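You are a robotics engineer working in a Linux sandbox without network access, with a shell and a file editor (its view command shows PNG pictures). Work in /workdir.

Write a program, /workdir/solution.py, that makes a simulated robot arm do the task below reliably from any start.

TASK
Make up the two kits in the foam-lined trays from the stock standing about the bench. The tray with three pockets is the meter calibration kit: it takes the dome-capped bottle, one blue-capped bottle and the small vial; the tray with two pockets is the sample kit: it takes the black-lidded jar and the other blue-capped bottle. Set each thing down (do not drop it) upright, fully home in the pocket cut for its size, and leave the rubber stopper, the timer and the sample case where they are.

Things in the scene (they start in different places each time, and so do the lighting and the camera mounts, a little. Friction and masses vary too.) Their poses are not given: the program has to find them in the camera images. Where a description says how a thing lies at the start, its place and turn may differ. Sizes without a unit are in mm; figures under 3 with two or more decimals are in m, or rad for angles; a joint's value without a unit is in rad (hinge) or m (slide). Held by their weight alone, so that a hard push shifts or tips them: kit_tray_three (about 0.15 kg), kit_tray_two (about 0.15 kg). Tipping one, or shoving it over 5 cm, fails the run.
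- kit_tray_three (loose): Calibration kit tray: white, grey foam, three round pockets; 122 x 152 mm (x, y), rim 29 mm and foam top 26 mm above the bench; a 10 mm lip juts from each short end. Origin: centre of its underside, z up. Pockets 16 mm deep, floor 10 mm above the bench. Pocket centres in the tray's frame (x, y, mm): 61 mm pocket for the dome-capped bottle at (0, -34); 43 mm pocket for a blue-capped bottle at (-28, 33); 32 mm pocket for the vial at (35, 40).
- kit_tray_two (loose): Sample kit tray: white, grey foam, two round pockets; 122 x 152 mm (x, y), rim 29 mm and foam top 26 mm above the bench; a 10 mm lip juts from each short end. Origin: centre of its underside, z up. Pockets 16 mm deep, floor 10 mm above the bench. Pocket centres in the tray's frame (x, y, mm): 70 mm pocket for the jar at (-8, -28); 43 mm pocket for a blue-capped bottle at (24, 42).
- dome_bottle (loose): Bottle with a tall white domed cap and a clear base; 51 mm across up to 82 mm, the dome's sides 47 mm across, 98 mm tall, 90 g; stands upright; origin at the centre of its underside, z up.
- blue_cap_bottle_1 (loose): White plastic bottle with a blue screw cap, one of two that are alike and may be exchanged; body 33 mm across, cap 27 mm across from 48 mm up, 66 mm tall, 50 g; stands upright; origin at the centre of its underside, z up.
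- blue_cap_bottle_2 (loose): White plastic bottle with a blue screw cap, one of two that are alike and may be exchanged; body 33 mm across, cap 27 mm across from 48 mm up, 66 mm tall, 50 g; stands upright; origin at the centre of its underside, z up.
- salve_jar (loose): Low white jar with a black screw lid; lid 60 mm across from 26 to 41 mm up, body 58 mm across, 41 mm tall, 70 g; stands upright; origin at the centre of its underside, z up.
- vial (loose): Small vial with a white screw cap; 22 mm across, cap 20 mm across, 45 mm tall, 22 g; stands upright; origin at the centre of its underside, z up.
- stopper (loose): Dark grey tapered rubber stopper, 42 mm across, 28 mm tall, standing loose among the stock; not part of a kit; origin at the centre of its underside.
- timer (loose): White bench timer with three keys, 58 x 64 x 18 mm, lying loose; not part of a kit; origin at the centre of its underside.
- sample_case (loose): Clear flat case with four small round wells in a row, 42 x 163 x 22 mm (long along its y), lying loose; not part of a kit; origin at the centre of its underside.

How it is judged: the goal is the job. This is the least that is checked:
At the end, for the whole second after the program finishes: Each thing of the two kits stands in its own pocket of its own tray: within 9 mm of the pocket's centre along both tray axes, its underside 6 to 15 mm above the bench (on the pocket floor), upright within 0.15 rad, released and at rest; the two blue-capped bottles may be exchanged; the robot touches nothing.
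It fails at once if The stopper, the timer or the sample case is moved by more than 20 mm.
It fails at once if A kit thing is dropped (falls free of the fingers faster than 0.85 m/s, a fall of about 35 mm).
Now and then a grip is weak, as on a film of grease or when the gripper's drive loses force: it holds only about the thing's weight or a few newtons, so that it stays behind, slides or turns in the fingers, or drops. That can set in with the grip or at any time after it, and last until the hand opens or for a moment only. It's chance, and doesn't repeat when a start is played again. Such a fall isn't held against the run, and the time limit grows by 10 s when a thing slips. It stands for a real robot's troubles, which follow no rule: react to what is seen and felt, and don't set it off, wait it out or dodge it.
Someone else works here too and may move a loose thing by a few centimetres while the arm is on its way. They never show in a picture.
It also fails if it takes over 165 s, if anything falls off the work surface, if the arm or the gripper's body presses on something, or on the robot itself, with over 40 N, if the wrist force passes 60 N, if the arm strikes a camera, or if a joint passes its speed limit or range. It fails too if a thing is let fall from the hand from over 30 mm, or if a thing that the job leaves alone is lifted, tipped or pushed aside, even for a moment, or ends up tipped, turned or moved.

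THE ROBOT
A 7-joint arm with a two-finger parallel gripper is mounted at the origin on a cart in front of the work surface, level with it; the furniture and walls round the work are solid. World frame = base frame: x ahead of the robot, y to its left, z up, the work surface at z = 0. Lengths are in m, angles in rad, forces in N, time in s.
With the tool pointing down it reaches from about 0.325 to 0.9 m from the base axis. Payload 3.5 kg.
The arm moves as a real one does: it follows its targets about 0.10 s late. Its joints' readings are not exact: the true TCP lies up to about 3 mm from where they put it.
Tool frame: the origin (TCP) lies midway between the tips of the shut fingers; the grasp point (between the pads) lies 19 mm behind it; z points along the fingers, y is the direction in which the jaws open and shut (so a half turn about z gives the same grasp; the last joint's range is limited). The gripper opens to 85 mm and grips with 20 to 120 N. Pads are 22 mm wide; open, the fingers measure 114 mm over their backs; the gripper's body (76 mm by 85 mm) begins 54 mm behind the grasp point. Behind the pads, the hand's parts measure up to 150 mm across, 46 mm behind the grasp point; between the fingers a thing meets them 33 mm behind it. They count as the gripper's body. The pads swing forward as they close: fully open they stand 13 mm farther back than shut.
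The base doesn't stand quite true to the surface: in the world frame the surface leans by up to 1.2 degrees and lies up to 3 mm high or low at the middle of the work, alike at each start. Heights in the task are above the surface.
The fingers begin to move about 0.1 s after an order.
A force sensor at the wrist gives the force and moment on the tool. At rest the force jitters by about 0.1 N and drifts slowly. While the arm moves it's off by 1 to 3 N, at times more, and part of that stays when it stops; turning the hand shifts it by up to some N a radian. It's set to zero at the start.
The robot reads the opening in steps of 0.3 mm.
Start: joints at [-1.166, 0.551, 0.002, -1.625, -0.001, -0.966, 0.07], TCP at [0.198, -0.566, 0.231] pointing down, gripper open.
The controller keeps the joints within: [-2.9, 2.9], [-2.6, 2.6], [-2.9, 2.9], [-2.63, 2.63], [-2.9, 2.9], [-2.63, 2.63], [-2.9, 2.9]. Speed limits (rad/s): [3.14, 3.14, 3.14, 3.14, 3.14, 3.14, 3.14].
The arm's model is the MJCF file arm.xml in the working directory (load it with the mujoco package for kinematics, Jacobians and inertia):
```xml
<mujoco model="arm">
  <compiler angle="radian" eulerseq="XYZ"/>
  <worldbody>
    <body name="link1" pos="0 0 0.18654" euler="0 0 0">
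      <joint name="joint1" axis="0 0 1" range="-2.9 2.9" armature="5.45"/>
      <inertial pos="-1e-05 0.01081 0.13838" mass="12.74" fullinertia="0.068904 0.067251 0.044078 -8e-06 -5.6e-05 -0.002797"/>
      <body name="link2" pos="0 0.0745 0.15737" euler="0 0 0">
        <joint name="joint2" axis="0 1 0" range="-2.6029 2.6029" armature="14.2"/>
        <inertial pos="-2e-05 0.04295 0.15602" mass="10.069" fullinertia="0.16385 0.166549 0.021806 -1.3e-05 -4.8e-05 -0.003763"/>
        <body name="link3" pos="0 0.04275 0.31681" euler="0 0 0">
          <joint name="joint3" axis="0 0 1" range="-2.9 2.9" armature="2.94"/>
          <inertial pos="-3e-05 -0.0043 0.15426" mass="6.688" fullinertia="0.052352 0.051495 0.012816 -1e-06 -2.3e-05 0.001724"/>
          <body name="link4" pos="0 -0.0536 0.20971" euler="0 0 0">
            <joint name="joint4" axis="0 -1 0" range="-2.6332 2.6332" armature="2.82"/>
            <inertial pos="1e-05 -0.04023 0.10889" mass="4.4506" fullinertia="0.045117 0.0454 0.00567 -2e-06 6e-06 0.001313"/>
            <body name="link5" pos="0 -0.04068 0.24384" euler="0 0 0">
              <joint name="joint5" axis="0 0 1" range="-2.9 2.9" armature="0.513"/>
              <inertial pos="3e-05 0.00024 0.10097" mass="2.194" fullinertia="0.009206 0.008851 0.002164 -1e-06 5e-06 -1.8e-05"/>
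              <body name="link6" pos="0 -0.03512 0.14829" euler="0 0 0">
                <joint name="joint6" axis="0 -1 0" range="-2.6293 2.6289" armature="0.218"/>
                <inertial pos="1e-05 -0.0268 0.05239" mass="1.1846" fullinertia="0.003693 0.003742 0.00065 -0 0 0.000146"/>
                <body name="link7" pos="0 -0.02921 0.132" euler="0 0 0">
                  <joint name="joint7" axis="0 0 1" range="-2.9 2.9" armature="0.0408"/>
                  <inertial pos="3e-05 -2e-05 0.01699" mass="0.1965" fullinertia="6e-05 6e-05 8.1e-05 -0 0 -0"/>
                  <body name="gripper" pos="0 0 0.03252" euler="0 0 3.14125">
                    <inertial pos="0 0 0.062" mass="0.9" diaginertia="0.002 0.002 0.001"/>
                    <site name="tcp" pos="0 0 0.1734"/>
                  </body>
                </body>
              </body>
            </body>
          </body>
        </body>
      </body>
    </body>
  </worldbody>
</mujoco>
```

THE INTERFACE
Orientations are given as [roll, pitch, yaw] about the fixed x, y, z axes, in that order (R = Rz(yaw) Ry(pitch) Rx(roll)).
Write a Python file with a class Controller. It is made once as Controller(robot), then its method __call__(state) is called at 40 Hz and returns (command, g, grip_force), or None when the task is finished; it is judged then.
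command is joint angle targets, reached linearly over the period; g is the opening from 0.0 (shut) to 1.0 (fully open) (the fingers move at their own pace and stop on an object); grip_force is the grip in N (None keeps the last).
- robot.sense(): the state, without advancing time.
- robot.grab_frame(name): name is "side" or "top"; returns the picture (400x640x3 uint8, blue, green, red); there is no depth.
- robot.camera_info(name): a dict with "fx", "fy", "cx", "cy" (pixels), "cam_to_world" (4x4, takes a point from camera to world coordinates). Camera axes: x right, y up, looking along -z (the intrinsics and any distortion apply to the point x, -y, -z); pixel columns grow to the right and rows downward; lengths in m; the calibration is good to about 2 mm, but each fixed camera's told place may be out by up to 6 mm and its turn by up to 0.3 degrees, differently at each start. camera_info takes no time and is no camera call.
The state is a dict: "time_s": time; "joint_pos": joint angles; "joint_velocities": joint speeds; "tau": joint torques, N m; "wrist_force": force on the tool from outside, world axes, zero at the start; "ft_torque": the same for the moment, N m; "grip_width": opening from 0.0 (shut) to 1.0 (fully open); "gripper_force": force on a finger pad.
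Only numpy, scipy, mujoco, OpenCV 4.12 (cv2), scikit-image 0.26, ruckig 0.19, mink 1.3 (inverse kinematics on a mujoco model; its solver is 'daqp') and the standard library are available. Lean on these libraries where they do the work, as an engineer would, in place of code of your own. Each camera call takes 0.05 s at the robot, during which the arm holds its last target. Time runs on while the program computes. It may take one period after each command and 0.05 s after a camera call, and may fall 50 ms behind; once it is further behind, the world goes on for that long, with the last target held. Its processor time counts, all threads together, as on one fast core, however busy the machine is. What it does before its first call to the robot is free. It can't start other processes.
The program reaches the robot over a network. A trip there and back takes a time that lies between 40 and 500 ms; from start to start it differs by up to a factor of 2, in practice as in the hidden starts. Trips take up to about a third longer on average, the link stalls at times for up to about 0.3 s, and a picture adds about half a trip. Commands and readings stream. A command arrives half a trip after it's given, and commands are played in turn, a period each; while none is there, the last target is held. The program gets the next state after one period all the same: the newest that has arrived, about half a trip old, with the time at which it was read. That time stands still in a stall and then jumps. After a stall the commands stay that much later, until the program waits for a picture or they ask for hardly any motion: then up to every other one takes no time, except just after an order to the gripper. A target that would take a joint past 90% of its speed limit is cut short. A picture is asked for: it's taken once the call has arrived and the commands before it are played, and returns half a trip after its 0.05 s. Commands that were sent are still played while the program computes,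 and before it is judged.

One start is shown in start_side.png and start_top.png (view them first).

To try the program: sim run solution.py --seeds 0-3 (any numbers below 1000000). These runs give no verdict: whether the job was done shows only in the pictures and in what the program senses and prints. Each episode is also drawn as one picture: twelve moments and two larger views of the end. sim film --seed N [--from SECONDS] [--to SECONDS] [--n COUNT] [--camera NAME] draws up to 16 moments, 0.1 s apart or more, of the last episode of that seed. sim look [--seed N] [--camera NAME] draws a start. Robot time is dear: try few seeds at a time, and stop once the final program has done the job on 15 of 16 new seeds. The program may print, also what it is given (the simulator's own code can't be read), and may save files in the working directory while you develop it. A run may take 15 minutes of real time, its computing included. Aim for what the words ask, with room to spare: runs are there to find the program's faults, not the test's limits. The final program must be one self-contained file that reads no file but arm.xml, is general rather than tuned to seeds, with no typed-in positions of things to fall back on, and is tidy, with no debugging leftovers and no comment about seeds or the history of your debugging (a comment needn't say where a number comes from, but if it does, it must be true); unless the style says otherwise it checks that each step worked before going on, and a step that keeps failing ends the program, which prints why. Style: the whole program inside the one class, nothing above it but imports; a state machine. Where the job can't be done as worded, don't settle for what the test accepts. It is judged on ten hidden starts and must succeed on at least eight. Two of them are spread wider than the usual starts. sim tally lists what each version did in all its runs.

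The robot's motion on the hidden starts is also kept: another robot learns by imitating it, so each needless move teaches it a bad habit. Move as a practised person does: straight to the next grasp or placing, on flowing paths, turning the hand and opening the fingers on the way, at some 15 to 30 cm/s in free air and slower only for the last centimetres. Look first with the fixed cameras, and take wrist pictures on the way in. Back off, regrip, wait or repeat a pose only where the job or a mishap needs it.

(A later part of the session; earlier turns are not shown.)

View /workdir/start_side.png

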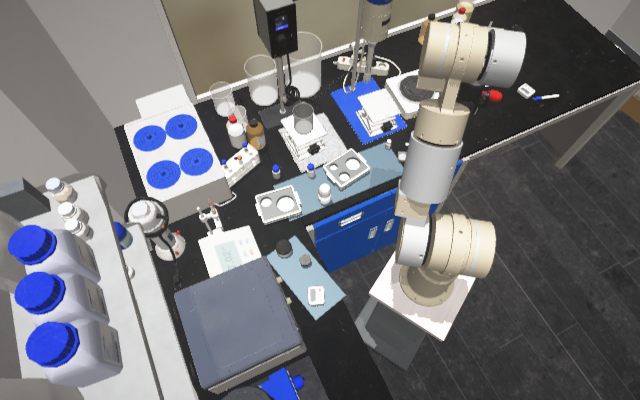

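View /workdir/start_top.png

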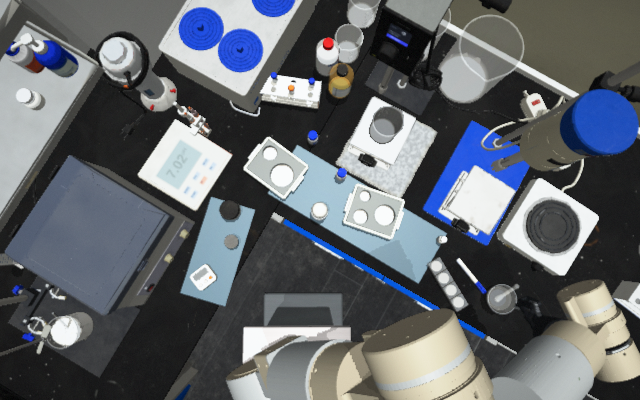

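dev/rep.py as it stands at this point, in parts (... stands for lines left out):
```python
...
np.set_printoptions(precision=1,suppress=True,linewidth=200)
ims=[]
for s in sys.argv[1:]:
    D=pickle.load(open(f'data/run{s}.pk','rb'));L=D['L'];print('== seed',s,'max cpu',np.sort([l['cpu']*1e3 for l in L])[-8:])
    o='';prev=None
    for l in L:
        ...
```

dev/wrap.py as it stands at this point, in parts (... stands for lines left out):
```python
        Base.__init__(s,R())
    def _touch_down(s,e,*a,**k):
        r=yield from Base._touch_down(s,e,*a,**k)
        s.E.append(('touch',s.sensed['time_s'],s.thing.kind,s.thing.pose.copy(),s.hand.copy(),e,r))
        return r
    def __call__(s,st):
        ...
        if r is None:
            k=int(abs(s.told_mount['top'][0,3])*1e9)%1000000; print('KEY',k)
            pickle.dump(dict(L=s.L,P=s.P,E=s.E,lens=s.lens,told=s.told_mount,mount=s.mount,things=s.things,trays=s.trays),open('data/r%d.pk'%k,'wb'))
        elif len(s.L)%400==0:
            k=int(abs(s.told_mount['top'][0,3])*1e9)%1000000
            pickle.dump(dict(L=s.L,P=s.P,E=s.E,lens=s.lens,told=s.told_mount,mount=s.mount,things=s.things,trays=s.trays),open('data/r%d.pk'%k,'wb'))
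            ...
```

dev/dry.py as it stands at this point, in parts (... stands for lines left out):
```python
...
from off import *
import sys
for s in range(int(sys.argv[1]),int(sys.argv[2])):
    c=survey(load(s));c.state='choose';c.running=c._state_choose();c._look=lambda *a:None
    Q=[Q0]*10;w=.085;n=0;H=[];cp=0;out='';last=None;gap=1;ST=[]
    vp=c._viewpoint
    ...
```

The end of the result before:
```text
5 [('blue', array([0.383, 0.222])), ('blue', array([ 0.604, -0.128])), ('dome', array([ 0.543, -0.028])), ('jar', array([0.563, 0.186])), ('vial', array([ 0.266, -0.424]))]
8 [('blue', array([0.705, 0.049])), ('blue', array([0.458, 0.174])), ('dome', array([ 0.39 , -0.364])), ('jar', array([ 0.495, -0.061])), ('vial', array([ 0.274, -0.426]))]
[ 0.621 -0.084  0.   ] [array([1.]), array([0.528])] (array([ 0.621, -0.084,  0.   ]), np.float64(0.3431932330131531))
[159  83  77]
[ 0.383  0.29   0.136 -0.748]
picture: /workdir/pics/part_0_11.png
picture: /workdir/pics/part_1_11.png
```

View /workdir/pics/part_0_11.png

```bash
cd /workdir; python dev/tr.py 11 21.9 22.6 2 | head; python - <<'E'
import cv2,numpy as np,sys
sys.path.insert(0,'dev')
from cm import *
a=cv2.imread('pics/med_top.png')[450:850,150:600];b=cv2.imread('pics/med_side.png')[450:850,150:600]
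im=cv2.resize(np.hstack([a,b]),None,fx=2,fy=2);cv2.imwrite('pics/a.png',np.uint8(255*(im/255.)**.6))
E
```

View /workdir/pics/a.png

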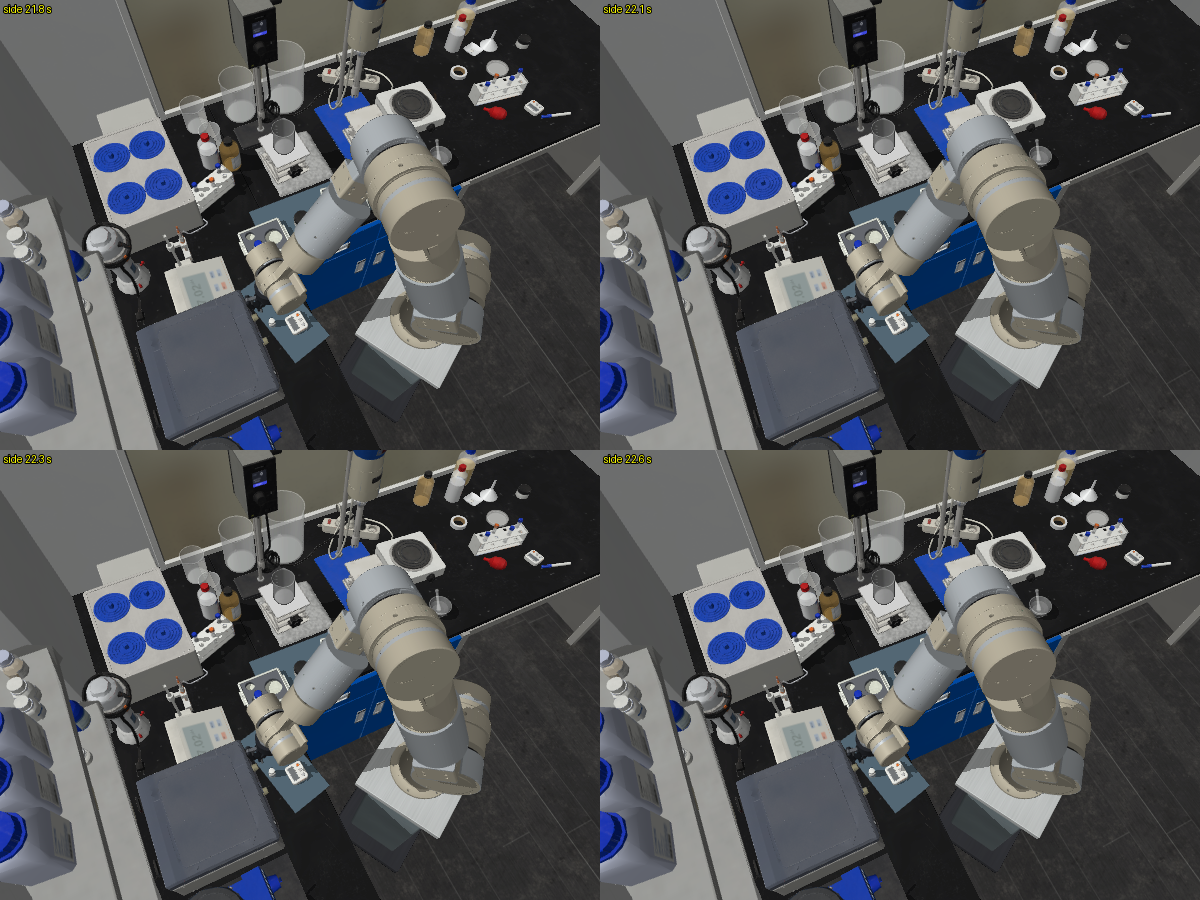

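```text
22.11 reach   cmd [383.3 289.2 143. ] tcp [379.6 283.5 140.7] F [ -5.7 -11.2   1.4] w 53.8 gf 0.0
22.16 reach   cmd [383.2 289.3 141.6] tcp [379.6 283.5 140.7] F [ -5.5 -11.6   1.3] w 53.8 gf 0.0
22.20 reach   cmd [383.1 289.5 138.6] tcp [379.6 283.4 140.7] F [ -5.6 -11.2   1.7] w 53.8 gf 0.0
```

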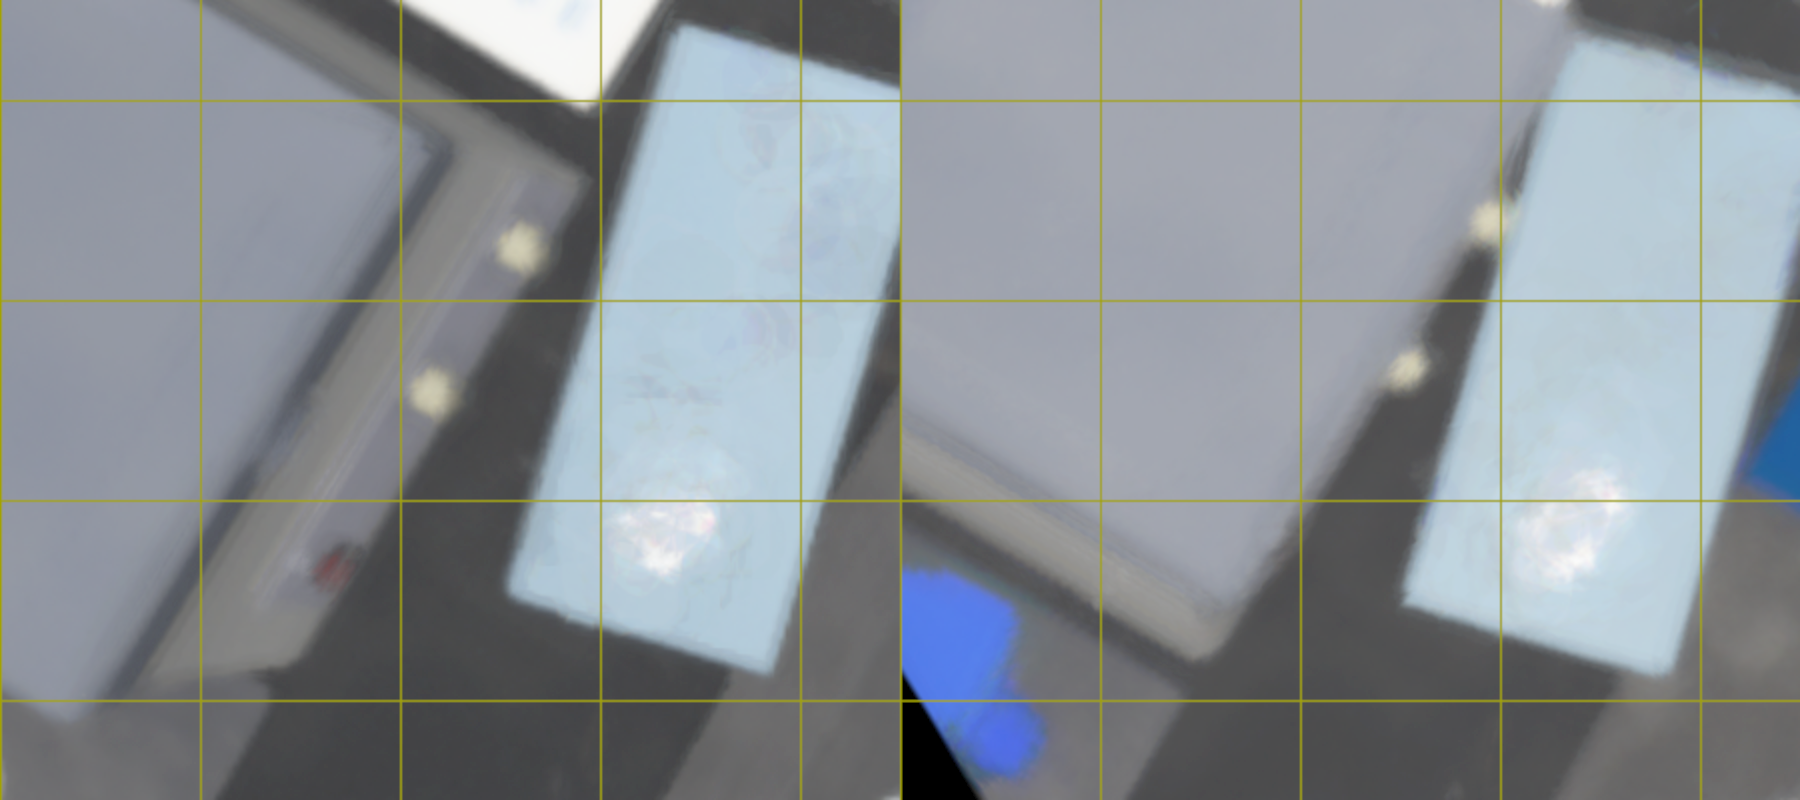

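```bash
cd /workdir; python - <<'E'
import pickle,numpy as np
for s in range(12):
    L=pickle.load(open(f'data/run{s}.pk','rb'))['L'];o=[];t0=None
    for l in L:
        if l['state']=='grip': t0=l['time_s']
        if l['state'] in('carry','insert') and not 26<l['gripper_force']<36: o.append((round(l['time_s']-t0,2),round(l['gripper_force'])))
    F=[np.linalg.norm(a['wrist_force']-b['wrist_force']) for a,b in zip(L[12:],L) if a['state']==b['state']=='carry']
    print(s,o[:14])
E
python - <<'E'
s=open('/workdir/solution.py').read()
def rep(a,b,n=1):
    global s
    assert s.count(a)>=1,a
    s=s.replace(a,b)
def cut(a,b,new):
    global s
    i=s.index(a);j=s.index(b,i);s=s[:i]+new+s[j:]
cut('        (0.22, [(0.485, 0.32)','        (0.06, [(0.50, 0.305)','''        (0.235, [(0.475, 0.298), (0.21, 0.451), (0.35, 0.69), (0.615, 0.54)]),  # centrifuge
''')
rep('''        self.fixtures = np.vstack([self._discs(self._fill(outline, 0.015), 0.005, height)
                                   for height, outline in self.FIXTURES])''','''        self.fixtures = np.vstack([self._discs(np.linspace(a, b, int(np.hypot(*np.subtract(a, b)) / 0.01) + 2), 0.0, height)
                                   for height, outline in self.FIXTURES for a, b in zip(outline, np.roll(outline, 1, 0))])''')
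rep("        self.failures = {}\n","        self.held_width, self.slack, self.rest_force = 0.0, 0.0, np.zeros(3)\n        self.failures = {}\n")
cut("    def _state_reach","    def _retry",'''    def _state_reach(self):
        """Bring the open fingers round the thing, with one look on the way in, in case something has been moved."""
        thing, kind = self.thing, self.KINDS[self.thing.kind]
        path = self._path_to(thing)
        stop, cam = self._viewpoint(path, thing)
        alarm = yield from self._follow(path[:stop + 1], opening=self._reach_opening(kind), watch=self._bumped)
        if not alarm:
            moved = self._look(cam)
            if thing.missing:
                return self._retry(thing, f"the {thing.kind} is not where it was", "search")
            alarm = yield from self._follow(self._path_to(thing) if moved else path[stop:], 0.025, watch=self._bumped)
        if alarm:
            return self._retry(thing, f"the hand meets something on its way to the {thing.kind}", "search")
        return "grip"

    def _state_grip(self):
        """Close the fingers and check by their opening that they hold the thing squarely."""
        thing, kind = self.thing, self.KINDS[self.thing.kind]
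        self.opening = 0.0
        for _ in range(70):
            yield
            if self._width() < 0.004 or self.sensed["gripper_force"] > 0.8 * self.GRIP_FORCE:
                break
        yield
        self.held_width, self.slack = self._width(), 0.0
        if self.held_width < 0.004:
            thing.empty_grips.append(thing.pose)
        if abs(self.held_width - kind.reading) > 0.003:
            return self._retry(thing, f"the {thing.kind} is not gripped squarely", "search")
        return "carry"

    def _state_carry(self):
        """Take the thing to just above its pocket. Once it has slipped, allow for its hanging lower."""
        thing, kind = self.thing, self.KINDS[self.thing.kind]
        others = self._obstacles(without=thing, tray=self.slot[0])
        goal = self._goal(self._pocket(self.slot), self.FLOOR + kind.grip, self._release_opening(kind), others)
        goal[2] += self.FOAM - self.FLOOR + self.slack + 0.005
        path = self._route(goal, 0.012, self._lift(), 2 * kind.radius, loaded=True)
        alarm = yield from self._follow(path, 0.02, self.CREEP, watch=self._carry_alarm)
        if alarm == "lost":
            return self._retry(thing, f"the {thing.kind} slips from the fingers", "search")
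        if alarm == "bump":
            return self._retry(thing, f"the {thing.kind} meets something", "put_back")
        if alarm == "weak":
            if np.linalg.norm(self.hand[:2] - thing.pose[:2]) < 0.01:
                return self._retry(thing, f"the grip on the {thing.kind} is weak", "regrip")
            self.slack = kind.height - kind.grip - 0.008
            return "carry"
        return "insert"

    def _state_insert(self):
        """Lower the thing until it is felt to stand; if it stands on the pocket's edge, step off the edge."""
        thing, kind = self.thing, self.KINDS[self.thing.kind]
        home = self._bench(self.hand) + self.FLOOR + kind.grip
        free_above = self.hand[2] - 0.003
        for attempt in range(self.MAX_TRIES):
            offset = yield from self._touch_down(home, free_above, 0.006)
            if self._lost():
                return self._retry(thing, f"the {thing.kind} slips from the fingers", "search")
            if self.hand[2] < home + 0.013:
                return "release"
            if attempt == 0 and self._look("side") and np.linalg.norm(self._pocket(self.slot)[:2] - self.hand[:2]) > 0.003:
                return self._retry(thing, f"the {self.slot[0]} tray has been moved", "carry")
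            above = self.hand + (0, 0, 0.002, 0)
            step = -0.0035 * offset / max(np.linalg.norm(offset), 1e-6)
            yield from self._follow(self._line(self.hand, above, above + np.r_[step, 0, 0]))
            free_above = self.hand[2]
        return self._retry(thing, f"the {thing.kind} does not go home", "put_back")

    def _state_release(self):
        """Let go of the thing in its pocket."""
        thing = self.thing
        self.opening = self._release_opening(self.KINDS[thing.kind])
        yield from self._wait(0.2)
        thing.pose, thing.slot, thing.checked = self._pocket(self.slot), self.slot, False
        return "choose"

    def _state_regrip(self):
        """The grip went weak as the thing was lifted: set it down again and take a fresh hold."""
        kind = self.KINDS[self.thing.kind]
        height = self._bench(self.thing.pose) + kind.grip
        yield from self._wait(0.3)
        yield from self._touch_down(height, self.hand[2], 0.0)
        if self._lost():
            return "search"
        self.opening = self._reach_opening(kind)
        yield from self._wait(0.3)
        yield from self._follow(self._line(self.hand, np.r_[self.thing.pose[:2], height, self.hand[3]]))
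        return "grip"

    def _state_put_back(self):
        """Stand the thing where it came from, so that it can be found and gripped afresh."""
        thing, kind = self.thing, self.KINDS[self.thing.kind]
        goal = self._goal(thing.pose, kind.grip, self._reach_opening(kind), self._obstacles(without=thing))
        self.slack = kind.height - kind.grip - 0.008
        path = self._route(goal + (0, 0, self.slack + 0.003, 0), 0.012, 0.025, 2 * kind.radius, loaded=True)
        if not (yield from self._follow(path, 0.02, self.CREEP, watch=self._lost)):
            yield from self._touch_down(goal[2], self.hand[2], 0.006)
        return "search"

    def _state_search(self):
        """After a mishap: let go, clear the view and find the thing again."""
        thing, kind = self.thing, self.KINDS[self.thing.kind]
        self.opening = self._reach_opening(kind)
        yield from self._wait(0.3)
        where = np.r_[self.tcp[:2], 0.0]
        for places in (self._grid(where, 0.03, 0.015), self.area[::150]):
            yield from self._clear_view(places)
            self._look(*self.CAMERAS)
            if self._find_again(thing):
                return "choose"
        return self._give_up(f"the {thing.kind} is lost")

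    def _state_inspect(self):
        """Draw the hand clear and check in the pictures what has not yet been seen in its pocket."""
        unchecked = [thing for thing in self.things if not thing.checked]
        if unchecked:
            yield from self._clear_view(np.vstack([self._grid(thing.pose, 0.03, 0.03) for thing in unchecked]))
            self._look(*self.CAMERAS)
        for thing in unchecked:
            if not thing.checked and self._find_again(thing) and not thing.slot:
                return self._retry(thing, f"the {thing.kind} is not in its pocket", "choose")
        doubtful = [thing.kind for thing in self.things if not thing.checked]
        print("Both kits are made up." + (f" Felt but not clearly seen in its pocket: {', '.join(doubtful)}." if doubtful else ""))
        return "done"

''')
rep("    SPEED, ACCELERATION, TURN_RATE = 0.28, 0.8, 1.3","    SPEED, CREEP, ACCELERATION, TURN_RATE = 0.28, 0.013, 0.8, 1.3")
cut("    def _follow","        steps = np.diff",'''    def _follow(self, path, landing=0.0, end_speed=0.0, opening=None, watch=None):
        """Run along a path, slowly for the last `landing` metres. Stops if `watch` raises an alarm, and gives that."""
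        start, poses = self.hand.copy(), self._timed(path, landing, end_speed)
        self.rest_force = np.array(self.sensed["wrist_force"])
        for n, pose in enumerate(poses):
            if opening and (np.linalg.norm(pose[:2] - start[:2]) > 0.02 or pose[2] > start[2] + 0.04 or n > len(poses) - 12):
                self.opening = opening
            self._command(pose)
            yield
            if watch and (alarm := watch()):
                if alarm == "bump":
                    back = np.linalg.norm(poses[:n + 1, :3] - self.tcp[:3], axis=1).argmin()
                    marks = np.linspace(n, max(back - 3, 0), 4)[1:]
                else:
                    marks = n + np.cumsum(np.linspace(1, 0, 7)[1:-1])
                for mark in marks:
                    self._command(np.array([np.interp(mark, np.arange(len(poses)), column) for column in poses.T]))
                    yield
                return alarm
        return None

    def _timed(self, path, landing, end_speed):
        """The poses along a path, one per period, starting from rest."""
''')
rep("(bend + 1e-6)), 0]","(bend + 1e-6)), end_speed ** 2]")
rep("ticks = np.arange(-self.PERIOD, times[-1] + 3 * self.PERIOD, self.PERIOD)","ticks = np.arange(-self.PERIOD, times[-1] + (1 if end_speed else 3) * self.PERIOD, self.PERIOD)")
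cut("    def _touch_down","    # ------------------------------------------------------------------ planning",'''    def _touch_down(self, expected, free_above, overrun):
        """Lower the hand until its load touches, at most `overrun` below the expected height.

        Readings come late and the arm is stiff, the more so close to its base, so below `free_above` the target
        never leads the last reading by more than a harmless press. Gives the contact's offset from the TCP.
        """
        give = np.sum(self.hand[:2] ** 2) / 3000  # metres per newton
        history, speed = [], self.CREEP
        while self.tcp[2] > expected - overrun + 0.001 and not self._lost() and len(history) < 400:
            history.append(np.r_[self.sensed["wrist_force"], self.sensed["ft_torque"]])
            free = np.median(history[-24:], axis=0)
            if history[-1][2] - free[2] > 2.5 and self.tcp[2] < free_above + 0.003:
                return (yield from self._ease_off(free))
            press = np.interp(self.tcp[2] - expected, [0.001, 0.005], [20, 42])
            lowest = max(min(self.tcp[2], free_above) - press * give, expected - overrun)
            wanted = np.clip((self.hand[2] - lowest) / 0.05, 0.0, self.CREEP)
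            speed = min(wanted, speed + 0.001)
            self._command(self.hand - (0, 0, speed * self.PERIOD, 0))
            yield
        return np.zeros(2)

    def _ease_off(self, free):
        """Take the press off a contact, and tell from the moment where under the hand it lies."""
        self._command(np.r_[self.hand[:2], self.tcp[2], self.hand[3]])
        wrench = np.zeros(6)
        for _ in range(4):
            yield
            wrench += np.r_[self.sensed["wrist_force"], self.sensed["ft_torque"]] - free
        fx, fy, fz, mx, my, _ = wrench
        lever = self.model.site_pos[0, 2] + self.KINDS[self.thing.kind].grip
        return np.array([-my - lever * fx, mx - lever * fy]) / max(fz, 1.0)

    def _clear_view(self, places):
        """Raise the hand, and swing it aside if need be, until the cameras see the places."""
        points = self._place(places, np.array([[0, 0, 0.03]]))
        reach, bearing = np.linalg.norm(self.hand[:2]), np.arctan2(self.hand[1], self.hand[0])
        options = []
        for n, swing in enumerate((0.0, -0.2, 0.2, -0.4, 0.4, -0.7, 0.7, -1.1, -1.5, -2.0)):
            xy = self._turn(np.array([np.clip(reach, 0.4, 0.55) if swing else reach, 0.0]), bearing + swing)
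            goal = np.r_[xy, max(self.hand[2], 0.16), self.hand[3] + swing]
            if abs(bearing + swing + 0.15) > 1.1 or (swing and self._clearance(goal[None], self.opening, self.fixtures)[0] < 0.03):
                continue
            self.trial_arm.update(self.arm.q)
            self._solve(self.trial_arm, goal, self.ELBOW_LEAN, 8)
            seen = np.max([self._sample(self._open_view(cam, self.trial_arm.q), self._project(cam, points))
                           for cam in self.CAMERAS], 0).mean()
            options.append((seen - 0.01 * n, swing, goal))
            if seen > 0.97:
                break
        _, swing, goal = max(options, key=lambda option: option[0])
        rise = max(0.0, 0.11 - self.hand[2])
        yield from self._follow(self._route(goal, 0.0, rise, self.opening) if swing else self._line(self.hand, goal))
        yield from self._wait(0.05)

    def _width(self):
        return self.sensed["grip_width"] * self.MAX_OPENING

    def _bumped(self):
        """The wrist force departs sharply from its slowly followed level."""
        change = self.sensed["wrist_force"] - self.rest_force
        self.rest_force += change * np.where((0, 0, change[2] < 0), 0.5, 0.02)
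        return "bump" if np.linalg.norm(np.r_[change[:2], max(change[2], 0.0)]) > 9.0 else None

    def _lost(self):
        return "lost" if self._width() < self.held_width - 0.009 else None

    def _carry_alarm(self):
        weak = self.sensed["gripper_force"] < 0.7 * self.GRIP_FORCE or abs(self._width() - self.held_width) > 0.002
        moving = self.tcp[2] > self._bench(self.tcp) + self.KINDS[self.thing.kind].grip + 0.003
        if not moving:
            self.rest_force = np.array(self.sensed["wrist_force"])
        return self._lost() or self._bumped() or ("weak" if weak and not self.slack else None)

''')
rep("    def _clearance(self, poses, opening, obstacles, load=None):","    def _clearance(self, poses, opening, obstacles, loaded=False):")
rep('''        if load:
            boxes.append((0, 0, load.radius, -load.grip))''','''        if loaded:
            load = self.KINDS[self.thing.kind]
            boxes.append((0, 0, load.radius, -load.grip - self.slack))''')
rep("(0.02, 0.075, 0, 0.058),\n                 (0.0, 0.005, 0.042, 0.070)]","(0.02, 0.075, 0, 0.058),\n                 (0.0, 0.005, 0.040, 0.070)]")
cut("    def _route","    @staticmethod\n    def _line",'''    def _path_to(self, thing):
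        """The way of the open fingers to their place round a thing."""
        kind = self.KINDS[thing.kind]
        opening = self._reach_opening(kind)
        goal = self._goal(thing.pose, kind.grip, opening, self._obstacles(without=thing))
        discs = self._obstacles()
        under = discs[np.linalg.norm(discs[:, :2] - self.hand[:2], axis=1) < 0.02]
        rise = max(0.0, under[:, 3].max(initial=0.0) + 0.008 - self.hand[2])
        return self._route(goal, kind.height - kind.grip + 0.015, rise, opening)

    def _lift(self):
        """How far the hand goes straight up with a load, so that one left behind is not dragged over."""
        kind = self.KINDS[self.thing.kind]
        rise = max(0.0, self._bench(self.hand) + kind.height - self.hand[2])
        return max(rise, 0.008) if self.hand[2] - kind.grip - self.slack < self._bench(self.hand) + self.RIM + 0.008 else rise

    def _route(self, goal, drop, rise, opening, loaded=False):
        """The lowest arch to `goal` that clears the obstacles; it starts with `rise` and ends with `drop`, both upright.

        Where it can, it also leaves the loose things room to be shifted while the arm is on its way.
        """
        start, held = self.hand, self.thing if loaded else None
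        obstacles = self._obstacles(without=held)
        shifted = np.vstack([np.zeros((0, 4))] + [self._thing_disc(thing) + (0, 0, 0.025, 0) for thing in self.things
                                                  if not thing.slot and thing is not self.thing])
        low_start, low_goal = start[2] + rise, goal[2] + drop
        length = max(np.linalg.norm(goal[:2] - start[:2]), 1e-3)
        share = (1 - np.cos(np.linspace(0, np.pi, 61))) / 2
        from_ends = np.minimum(share, 1 - share)[::2] * length
        track = self._track(start[:2], goal[:2], share, loaded)
        best = (-np.inf, None)
        for extra, (corner, turning) in itertools.product((0.02, 0.04, 0.06, 0.09, 0.13, 0.18, 0.24),
                                                         ((0.16, (0, 1)), (0.06, (0, 0.6)), (0.06, (0.4, 1)))):
            apex = max(low_start + extra - (0.0 if rise else 0.02), low_goal + (extra if drop else extra - 0.02))
            up = min(corner / length, 0.5)
            down = up if apex > low_start else min(2.5 * corner / length, 1.0)
            z = (apex - (apex - low_start) * (1 - np.sqrt(np.minimum(share / up, 1))) ** 2
                 - (apex - low_goal) * (1 - np.sqrt(np.minimum((1 - share) / down, 1))) ** 2)
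            turned = (1 - np.cos(np.interp(share, turning, (0, np.pi)))) / 2
            arch = np.c_[track, z, start[3] + (goal[3] - start[3]) * turned]
            shortfall = 0.0
            for discs, room, weight in ((obstacles, 0.022, 10.0), (shifted, 0.008, 1.0)):
                gaps = self._clearance(arch[::2], opening, discs, loaded)
                at_ends = np.minimum(np.where(share[::2] < 0.5, gaps[0], gaps[-1]), 0.01) - 0.002
                shortfall += weight * max(0.0, (np.minimum(room, at_ends + 0.2 * from_ends) - gaps).max())
            if -shortfall - 0.05 * extra > best[0]:
                best = (-shortfall - 0.05 * extra, arch)
            if -0.05 * extra <= best[0]:
                break
        return self._line(start, *best[1], goal)

    def _track(self, start, end, share, loaded):
        """The line between two places, bowed away from the base as far as reach needs, and with a load as far
        as it takes to stay over the bench."""
        outward = (start + end) / np.linalg.norm(start + end)
        for bow in np.arange(0.0, 0.3, 0.01):
            track = start + np.outer(share, end - start) + np.outer(4 * share * (1 - share), bow * outward)
            reach = np.linalg.norm(track, axis=1)
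            inside = [cv2.pointPolygonTest(np.float32(self.WORK_AREA), tuple(point), True) for point in track[::6]]
            over_bench = not loaded or bow > 0.1 or min(inside) > min(inside[0], inside[-1], 0.01) - 0.005
            if reach.min() > min(0.37, reach[0], reach[-1]) - 0.002 and over_bench:
                break
        return track

''')
rep("fit = np.interp(tint, [0.4, 0.55], [0, 1]) * np.interp(blue, [50, 90], [0, 1])","fit = np.interp((blue - green) / (blue + 10), [0.18, 0.32], [0, 1]) * np.interp(blue, [50, 80], [0, 1])")
rep("np.interp(blue, [85, 115], [1, 0])","np.interp(blue, [95, 130], [1, 0])")
rep("neutral * np.interp(green, [70, 130], [0, 1])","neutral * np.interp(green, [65, 110], [0, 1])")
rep("        return total / np.maximum(weight, 0.5)","        return total / (0.8 * np.maximum(weight, 0.5) + 0.2 * min(len(cams), 1 + weight.max()))")
rep("        return total / (0.8 * np.maximum(weight, 0.5) + 0.2 * min(len(cams), 1 + weight.max()))","        return total / (0.85 * np.maximum(weight, 0.4) + 0.15 * len(cams))")
s=s[:s.index("    def _free_area")]+'''    def _free_area(self, thing=None):
        """The places of the work area that no tray, no clutter and no other known thing takes up."""
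        free = ~self.cluttered
        for pose in self.trays.values():
            free &= (abs(self._turn(self.area[:, :2] - pose[:2], -pose[2])) > np.add(self.TRAY_HALF, (0.005, -0.005))).any(1)
        taken = [(other.pose, self.KINDS[other.kind].radius + 0.008) for other in [*self.things, self.stopper]
                 if other and other is not thing]
        if thing and len(thing.empty_grips) > 1:
            taken += [(pose, 0.01) for pose in thing.empty_grips]
        for pose, radius in taken:
            free &= np.hypot(*(self.area[:, :2] - pose[:2]).T) > radius
        return self.area[free]

    def _search(self, name, places, cams=CAMERAS):
        """The best pose among `places` for an upright thing, and its score."""
        for cam in cams:
            places = places[self._colour_fit(cam, name, places) > 0.3] if len(places) else places
        if not len(places):
            return None, 0.0
        ring = self._ring(*self.KINDS[name].circles[0])
        roundness = sum(np.multiply(*self._edge_fit(cam, places, ring)).mean(1) for cam in cams)
        rough = [self._best(name, self._grid(peak, 0.004, 0.002), cams) for peak in self._peaks(places, roundness, 8, 0.012)]
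        return self._refine(name, max(rough, key=lambda found: found[1])[0], cams)

    def _find_stock(self):
        """Find the kit things, the stopper and whatever else lies about. Names a missing thing."""
        self.things, self.stopper = [], None
        self.cluttered[:] = False
        for name in ("blue", "blue", "dome", "jar", "stopper", "vial"):
            if name == "vial":
                self._find_clutter()
            pose, score = self._search(name, self._free_area())
            thing = SimpleNamespace(kind=name, pose=pose, slot=None, checked=False, missing=False, empty_grips=[])
            if name == "stopper":
                self.stopper = thing if score >= self.MATCH else None
            elif score < 0.75 * self.MATCH:
                return name
            else:
                self.things.append(thing)
        return None

    def _find_clutter(self):
        """Mark what is pale, wider than the vial and no part of a kit (the timer, the sample case) as a low obstacle."""
        blue, _, red = cv2.split(self.views["top"].colour)
        pale = np.uint8((red > 75) & (red > 0.88 * blue))
        known = [self._place(pose[None], np.array(list(itertools.product(*zip(np.negative(self.TRAY_HALF), self.TRAY_HALF),
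                                                                         (0.0, self.RIM))))) for pose in self.trays.values()]
        for thing in filter(None, [*self.things, self.stopper]):
            kind = self.KINDS[thing.kind]
            known.append(self._place(thing.pose[None], self._cylinder((0, 0, 0), (0, 0, kind.height), kind.radius + 0.004)))
        for points in known:
            cv2.fillConvexPoly(pale, cv2.convexHull(np.int32(self._project("top", points).round())), 0)
        pale = cv2.morphologyEx(pale, cv2.MORPH_CLOSE, np.ones((3, 3), np.uint8))
        pale = cv2.morphologyEx(pale, cv2.MORPH_OPEN, cv2.getStructuringElement(cv2.MORPH_ELLIPSE, (11, 11)))
        pixels = self._project("top", self._place(self.area, np.array([[0, 0, 0.02]])))
        self.cluttered = self._sample(cv2.dilate(pale, np.ones((3, 3), np.uint8)), pixels)[:, 0] > 0
        self.clutter = self._discs(self.area[self.cluttered][::3], 0.003, 0.022)

    def _seen_seated(self, thing, pocket, cams):
        return self._best(thing.kind, self._grid(pocket, 0.0045, 0.0015), cams, seated=True)[1] > self.MATCH

    def _find_again(self, thing):
        """Look for a thing in the free pockets of its size and all over the bench."""
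        taken = [other.slot for other in self.things if other is not thing]
        for tray, pockets in self.TRAYS.items():
            for slot in [(tray, i) for i, pocket in enumerate(pockets) if pocket[0] == thing.kind]:
                if slot not in taken and self._seen_seated(thing, self._pocket(slot), self.CAMERAS):
                    thing.pose, thing.slot, thing.checked = self._pocket(slot), slot, True
                    return True
        pose, score = self._search(thing.kind, self._free_area(thing))
        if score >= self.MATCH:
            thing.pose, thing.slot, thing.missing = pose, None, False
        return score >= self.MATCH

    def _look(self, *cams):
        """Take pictures, check what has been put in, and follow up what has been moved; True if something has."""
        for cam in cams:
            self._take_picture(cam)
        moved = [self._follow_tray(name, cams) for name in self.trays]
        for thing in self.things:
            thing.pose = self._pocket(thing.slot) if thing.slot else thing.pose
            in_hand = thing is self.thing and self.state == "insert"
            if thing.checked or in_hand or self._in_view(thing.kind, thing.pose, cams) < 0.4:
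                continue
            if thing.slot:
                thing.checked = self._seen_seated(thing, thing.pose, cams)
            else:
                moved.append(self._follow_thing(thing, cams))
        return any(moved)

    def _follow_tray(self, name, cams):
        pose = self.trays[name]
        if self._in_view(name, pose, cams) < 0.5:
            return False
        score = self._score(name, pose[None], cams)[0]
        if score > 0.45:
            return False
        rough = self._best(name, self._grid(pose, 0.045, 0.003), cams)[0]
        found, best = self._refine(name, self._best(name, self._grid(rough, 0.009, 0.003, 0.24, 0.04), cams)[0], cams)
        if best > max(0.45, score + 0.15):
            self.trays[name] = found
        return self.trays[name] is found

    def _follow_thing(self, thing, cams):
        score = self._best(thing.kind, self._grid(thing.pose, 0.003, 0.0015), cams)[1]
        thing.missing = False
        if score > 0.5:
            return False
        places = self._free_area(thing)
        found, best = self._search(thing.kind, places[np.hypot(*(places[:, :2] - thing.pose[:2]).T) < 0.07], cams)
        thing.missing = max(score, best) < 0.7 * self.MATCH
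        if best > max(self.MATCH, score + 0.15):
            thing.pose = found
        return thing.pose is found
'''
rep("        self.thing = self.slot = None\n","        self.cluttered = np.zeros(len(self.area), bool)\n        self.thing = self.slot = None\n")
open('/workdir/solution.py','w').write(s)
s=open('/workdir/dev/wrap.py').read()
s=s.replace("s.hand.copy(),e,r))","s.hand.copy(),e,(s.hand[2],r)))").replace("elif len(s.L)%400==0","elif len(s.L)%400==0 or s.state=='search' and len(s.L)%20==0")
open('/workdir/dev/wrap.py','w').write(s)
E
cat > dev/marg.py <<'E'
from off import *
import glob
def frames():
    for f in sorted(glob.glob('data/s0*.npz')): yield f[5:9],np.load(f)
    import pickle
    for f in sorted(glob.glob('data/run*.pk')):
        D=pickle.load(open(f,'rb'));d={}
        for p in D['P'][:2]: n=p['cam'];d[n]=p['im'];d[n+'_K']=D['lens'][n];d[n+'_T']=D['told'][n]
        yield f[5:-3],d
ims=[]
for n,d in frames():
    c=survey(d);o=''
    for t in c.things[1:]:
        a=c._free_area(t);a=a[np.linalg.norm(a[:,:2]-t.pose[:2],axis=1)>.02]
        s1,s2=c._score(t.kind,t.pose[None],c.CAMERAS)[0],c._search(t.kind,a)[1]
        o+=' %s %.2f/%.2f%s'%(t.kind,s1,s2,'!' if s1-s2<.2 else ' ')
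    print(n,o,c.things[-1].pose[:2]*1e3,len(c.clutter))
    if n in('s005','s008','s020','s015','s014','s022'):
        im=rect(d,'top',.02)[200:900,300:1400]
        for h in c.clutter: cv2.circle(im,(int((Y1-h[1])*1e3-300),int((X1-h[0])*1e3-200)),2,(0,0,255),-1)
        for h in c.fixtures: cv2.circle(im,(int((Y1-h[1])*1e3-300),int((X1-h[0])*1e3-200)),2,(0,255,0),-1)
        ims.append(cv2.resize(im,None,fx=.8,fy=.8))
cv2.imwrite('pics/a.png',np.vstack([np.hstack(ims[i:i+2]) for i in(0,2,4)]))
E
OMP_NUM_THREADS=1 python dev/marg.py; sed -i "s/c._look=lambda \*a:None/c._look=lambda *a:None;c._find_again=lambda *a:False/" dev/dry.py; OMP_NUM_THREADS=1 python dev/dry.py 8 14
```

View /workdir/pics/a.png

```text
0 []
1 [(0.15, 25), (0.17, 25), (0.2, 11), (0.22, 8), (0.25, 6), (0.27, 6), (0.3, 6), (0.32, 6), (0.35, 5), (0.38, 5), (0.4, 5), (0.42, 5), (0.44, 4), (0.47, 3)]
2 [(0.23, 24), (0.24, 21), (0.28, 19), (0.3, 19), (0.33, 19), (0.35, 18), (0.38, 17), (0.4, 15), (0.43, 10), (0.45, 7), (0.48, 7), (0.5, 9), (0.52, 12), (0.56, 0)]
3 [(0.31, 13), (0.32, 13), (0.32, 13), (0.38, 10), (0.41, 10), (0.43, 9), (0.45, 9), (0.47, 8), (0.5, 5), (0.52, 4), (0.56, 4), (0.58, 6), (0.61, 8), (0.63, 9)]
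4 []
5 []
6 [(0.18, 26), (0.2, 10), (0.23, 6), (0.25, 2), (0.29, 1), (0.32, 1), (0.34, 1), (0.37, 1), (0.38, 1), (0.41, 0), (0.43, 0), (0.45, 0), (0.47, 1), (0.52, 1)]
7 []
8 []
9 []
10 [(0.18, 15), (0.21, 8), (0.23, 2), (0.26, 2), (0.28, 1), (0.31, 1), (0.33, 1), (0.36, 1), (0.38, 1), (0.41, 1), (0.43, 1), (0.46, 1), (0.47, 1), (0.5, 1)]
11 []
s000  blue 0.63/0.18  dome 0.87/0.34  jar 0.68/0.30  vial 0.74/0.24  [475.5 192. ] 802
s001  blue 0.67/0.23  dome 0.78/0.52  jar 0.86/0.83! vial 0.72/0.13  [352.8 305.5] 786
s002  blue 0.66/0.23  dome 0.90/0.14  jar 0.75/0.40  vial 0.71/0.23  [460.  144.7] 611
s003  blue 0.68/0.21  dome 0.64/0.28  jar 0.61/0.36  vial 0.71/0.20  [475.1 231.2] 649
s004  blue 0.73/0.19  dome 0.74/0.26  jar 0.80/0.35  vial 0.81/0.15  [710.3 -86.3] 698
s005  blue 0.61/0.23  dome 0.76/0.58! jar 0.71/0.62! vial 0.56/0.33  [ 447.3 -377.5] 735
s006  blue 0.74/0.17  dome 0.65/0.41  jar 0.63/0.33  vial 0.73/0.11  [ 436.9 -137.2] 638
s007  blue 0.79/0.18  dome 0.65/0.09  jar 0.65/0.37  vial 0.72/0.15  [ 416.3 -378.9] 584
s008  blue 0.79/0.20  dome 0.69/0.17  jar 0.92/0.31  vial 0.57/0.16  [ 592.8 -130.8] 746
s009  blue 0.75/0.25  dome 0.94/0.24  jar 0.93/0.87! vial 0.63/0.15  [ 357.5 -287.2] 650
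s010  blue 0.62/0.19  dome 0.84/0.17  jar 0.86/0.57  vial 0.67/0.06  [306.5 300.5] 789
s011  blue 0.74/0.18  dome 0.90/0.60  jar 0.84/0.34  vial 0.68/0.23  [381.2 291.3] 632
s012  blue 0.75/0.19  dome 0.78/0.53  jar 0.97/0.31  vial 0.68/0.40  [ 492.2 -310. ] 623
s013  blue 0.63/0.13  dome 0.87/0.70! jar 0.69/0.34  vial 0.86/0.16  [699.2  42.3] 633
s014  blue 0.70/0.24  dome 0.84/0.10  jar 0.71/0.34  vial 0.59/0.31  [ 307.6 -306. ] 770
s015  blue 0.64/0.14  dome 0.73/0.14  jar 0.60/0.39  vial 0.58/0.36  [ 449.1 -378.3] 792
s016  blue 0.77/0.21  dome 0.74/0.53  jar 0.83/0.32  vial 0.67/0.37  [474.1 -33.2] 661
s017  blue 0.64/0.22  dome 0.60/0.39  jar 0.76/0.36  vial 0.80/0.21  [456.  -40.3] 662
s018  blue 0.64/0.21  dome 0.66/0.26  jar 0.93/0.44  vial 0.64/0.20  [270.8 330.5] 804
s019  blue 0.80/0.24  dome 0.66/0.09  jar 0.91/0.68  vial 0.86/0.25  [499.7 111. ] 655
s020  blue 0.63/0.22  dome 0.97/0.34  jar 0.90/0.37  vial 0.65/0.19  [ 385.1 -360.4] 800
s021  blue 0.71/0.14  dome 0.69/0.03  jar 0.82/0.34  vial 0.83/0.37  [568.9 210.5] 640
s022  blue 0.72/0.19  dome 0.76/0.18  jar 0.82/0.31  vial 0.73/0.11  [ 324.3 -341.8] 752
s023  blue 0.75/0.18  dome 0.93/0.64  jar 0.67/0.36  vial 0.74/0.21  [ 307.5 -316.3] 798
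run0  blue 0.63/0.18  dome 0.87/0.34  jar 0.68/0.30  vial 0.74/0.24  [475.5 192. ] 802
run1  blue 0.67/0.23  dome 0.78/0.52  jar 0.86/0.83! vial 0.72/0.13  [352.8 305.5] 786
run10  blue 0.62/0.19  dome 0.84/0.17  jar 0.86/0.57  vial 0.67/0.06  [306.5 300.5] 789
run11  blue 0.74/0.18  dome 0.90/0.60  jar 0.84/0.34  vial 0.68/0.23  [381.2 291.3] 632
run2  blue 0.66/0.23  dome 0.90/0.14  jar 0.75/0.40  vial 0.71/0.23  [460.  144.7] 611
run3  blue 0.68/0.21  dome 0.64/0.28  jar 0.61/0.36  vial 0.71/0.20  [475.1 231.2] 649
run4  blue 0.73/0.19  dome 0.74/0.26  jar 0.80/0.35  vial 0.81/0.15  [710.3 -86.3] 698
run5  blue 0.61/0.23  dome 0.76/0.58! jar 0.71/0.62! vial 0.56/0.33  [ 447.3 -377.5] 735
run6  blue 0.74/0.17  dome 0.65/0.41  jar 0.63/0.33  vial 0.73/0.11  [ 436.9 -137.2] 638
run7  blue 0.79/0.18  dome 0.65/0.09  jar 0.65/0.37  vial 0.72/0.15  [ 416.3 -378.9] 584
run8  blue 0.79/0.20  dome 0.69/0.17  jar 0.92/0.31  vial 0.57/0.16  [ 592.8 -130.8] 746
run9  blue 0.75/0.25  dome 0.94/0.24  jar 0.93/0.87! vial 0.63/0.15  [ 357.5 -287.2] 650
2.7 s: the dome is not gripped squarely; trying again
Stopped: the dome is lost.
8 T 4.7 cpu 0.06 qd 0.84 qdd 20.9 q7 0.1 1.2 q4 -2.15 err 0.0  dome:side d1 h69
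2.8 s: the vial is not gripped squarely; trying again
Stopped: the vial is lost.
9 T 5.0 cpu 0.06 qd 1.89 qdd 21.0 q7 0.1 1.2 q4 -2.41 err 0.0  vial:side d0 h45
5.2 s: the vial is not gripped squarely; trying again
Stopped: the vial is lost.
10 T 6.6 cpu 0.05 qd 2.75 qdd 20.9 q7 -0.9 0.5 q4 -2.5 err 0.0  vial:top d1 h46
3.9 s: the blue is not gripped squarely; trying again
Stopped: the blue is lost.
11 T 5.2 cpu 0.06 qd 0.68 qdd 20.9 q7 0.1 1.0 q4 -1.99 err 0.0  blue:side d1 h65
3.1 s: the vial is not gripped squarely; trying again
Stopped: the vial is lost.
12 T 5.3 cpu 0.05 qd 0.75 qdd 20.9 q7 0.1 0.5 q4 -2.03 err 0.0  vial:side d0 h45
2.8 s: the blue is not gripped squarely; trying again
Stopped: the blue is lost.
13 T 5.0 cpu 0.05 qd 0.73 qdd 20.9 q7 0.1 0.9 q4 -2.03 err 0.0  blue:side d1 h65
```

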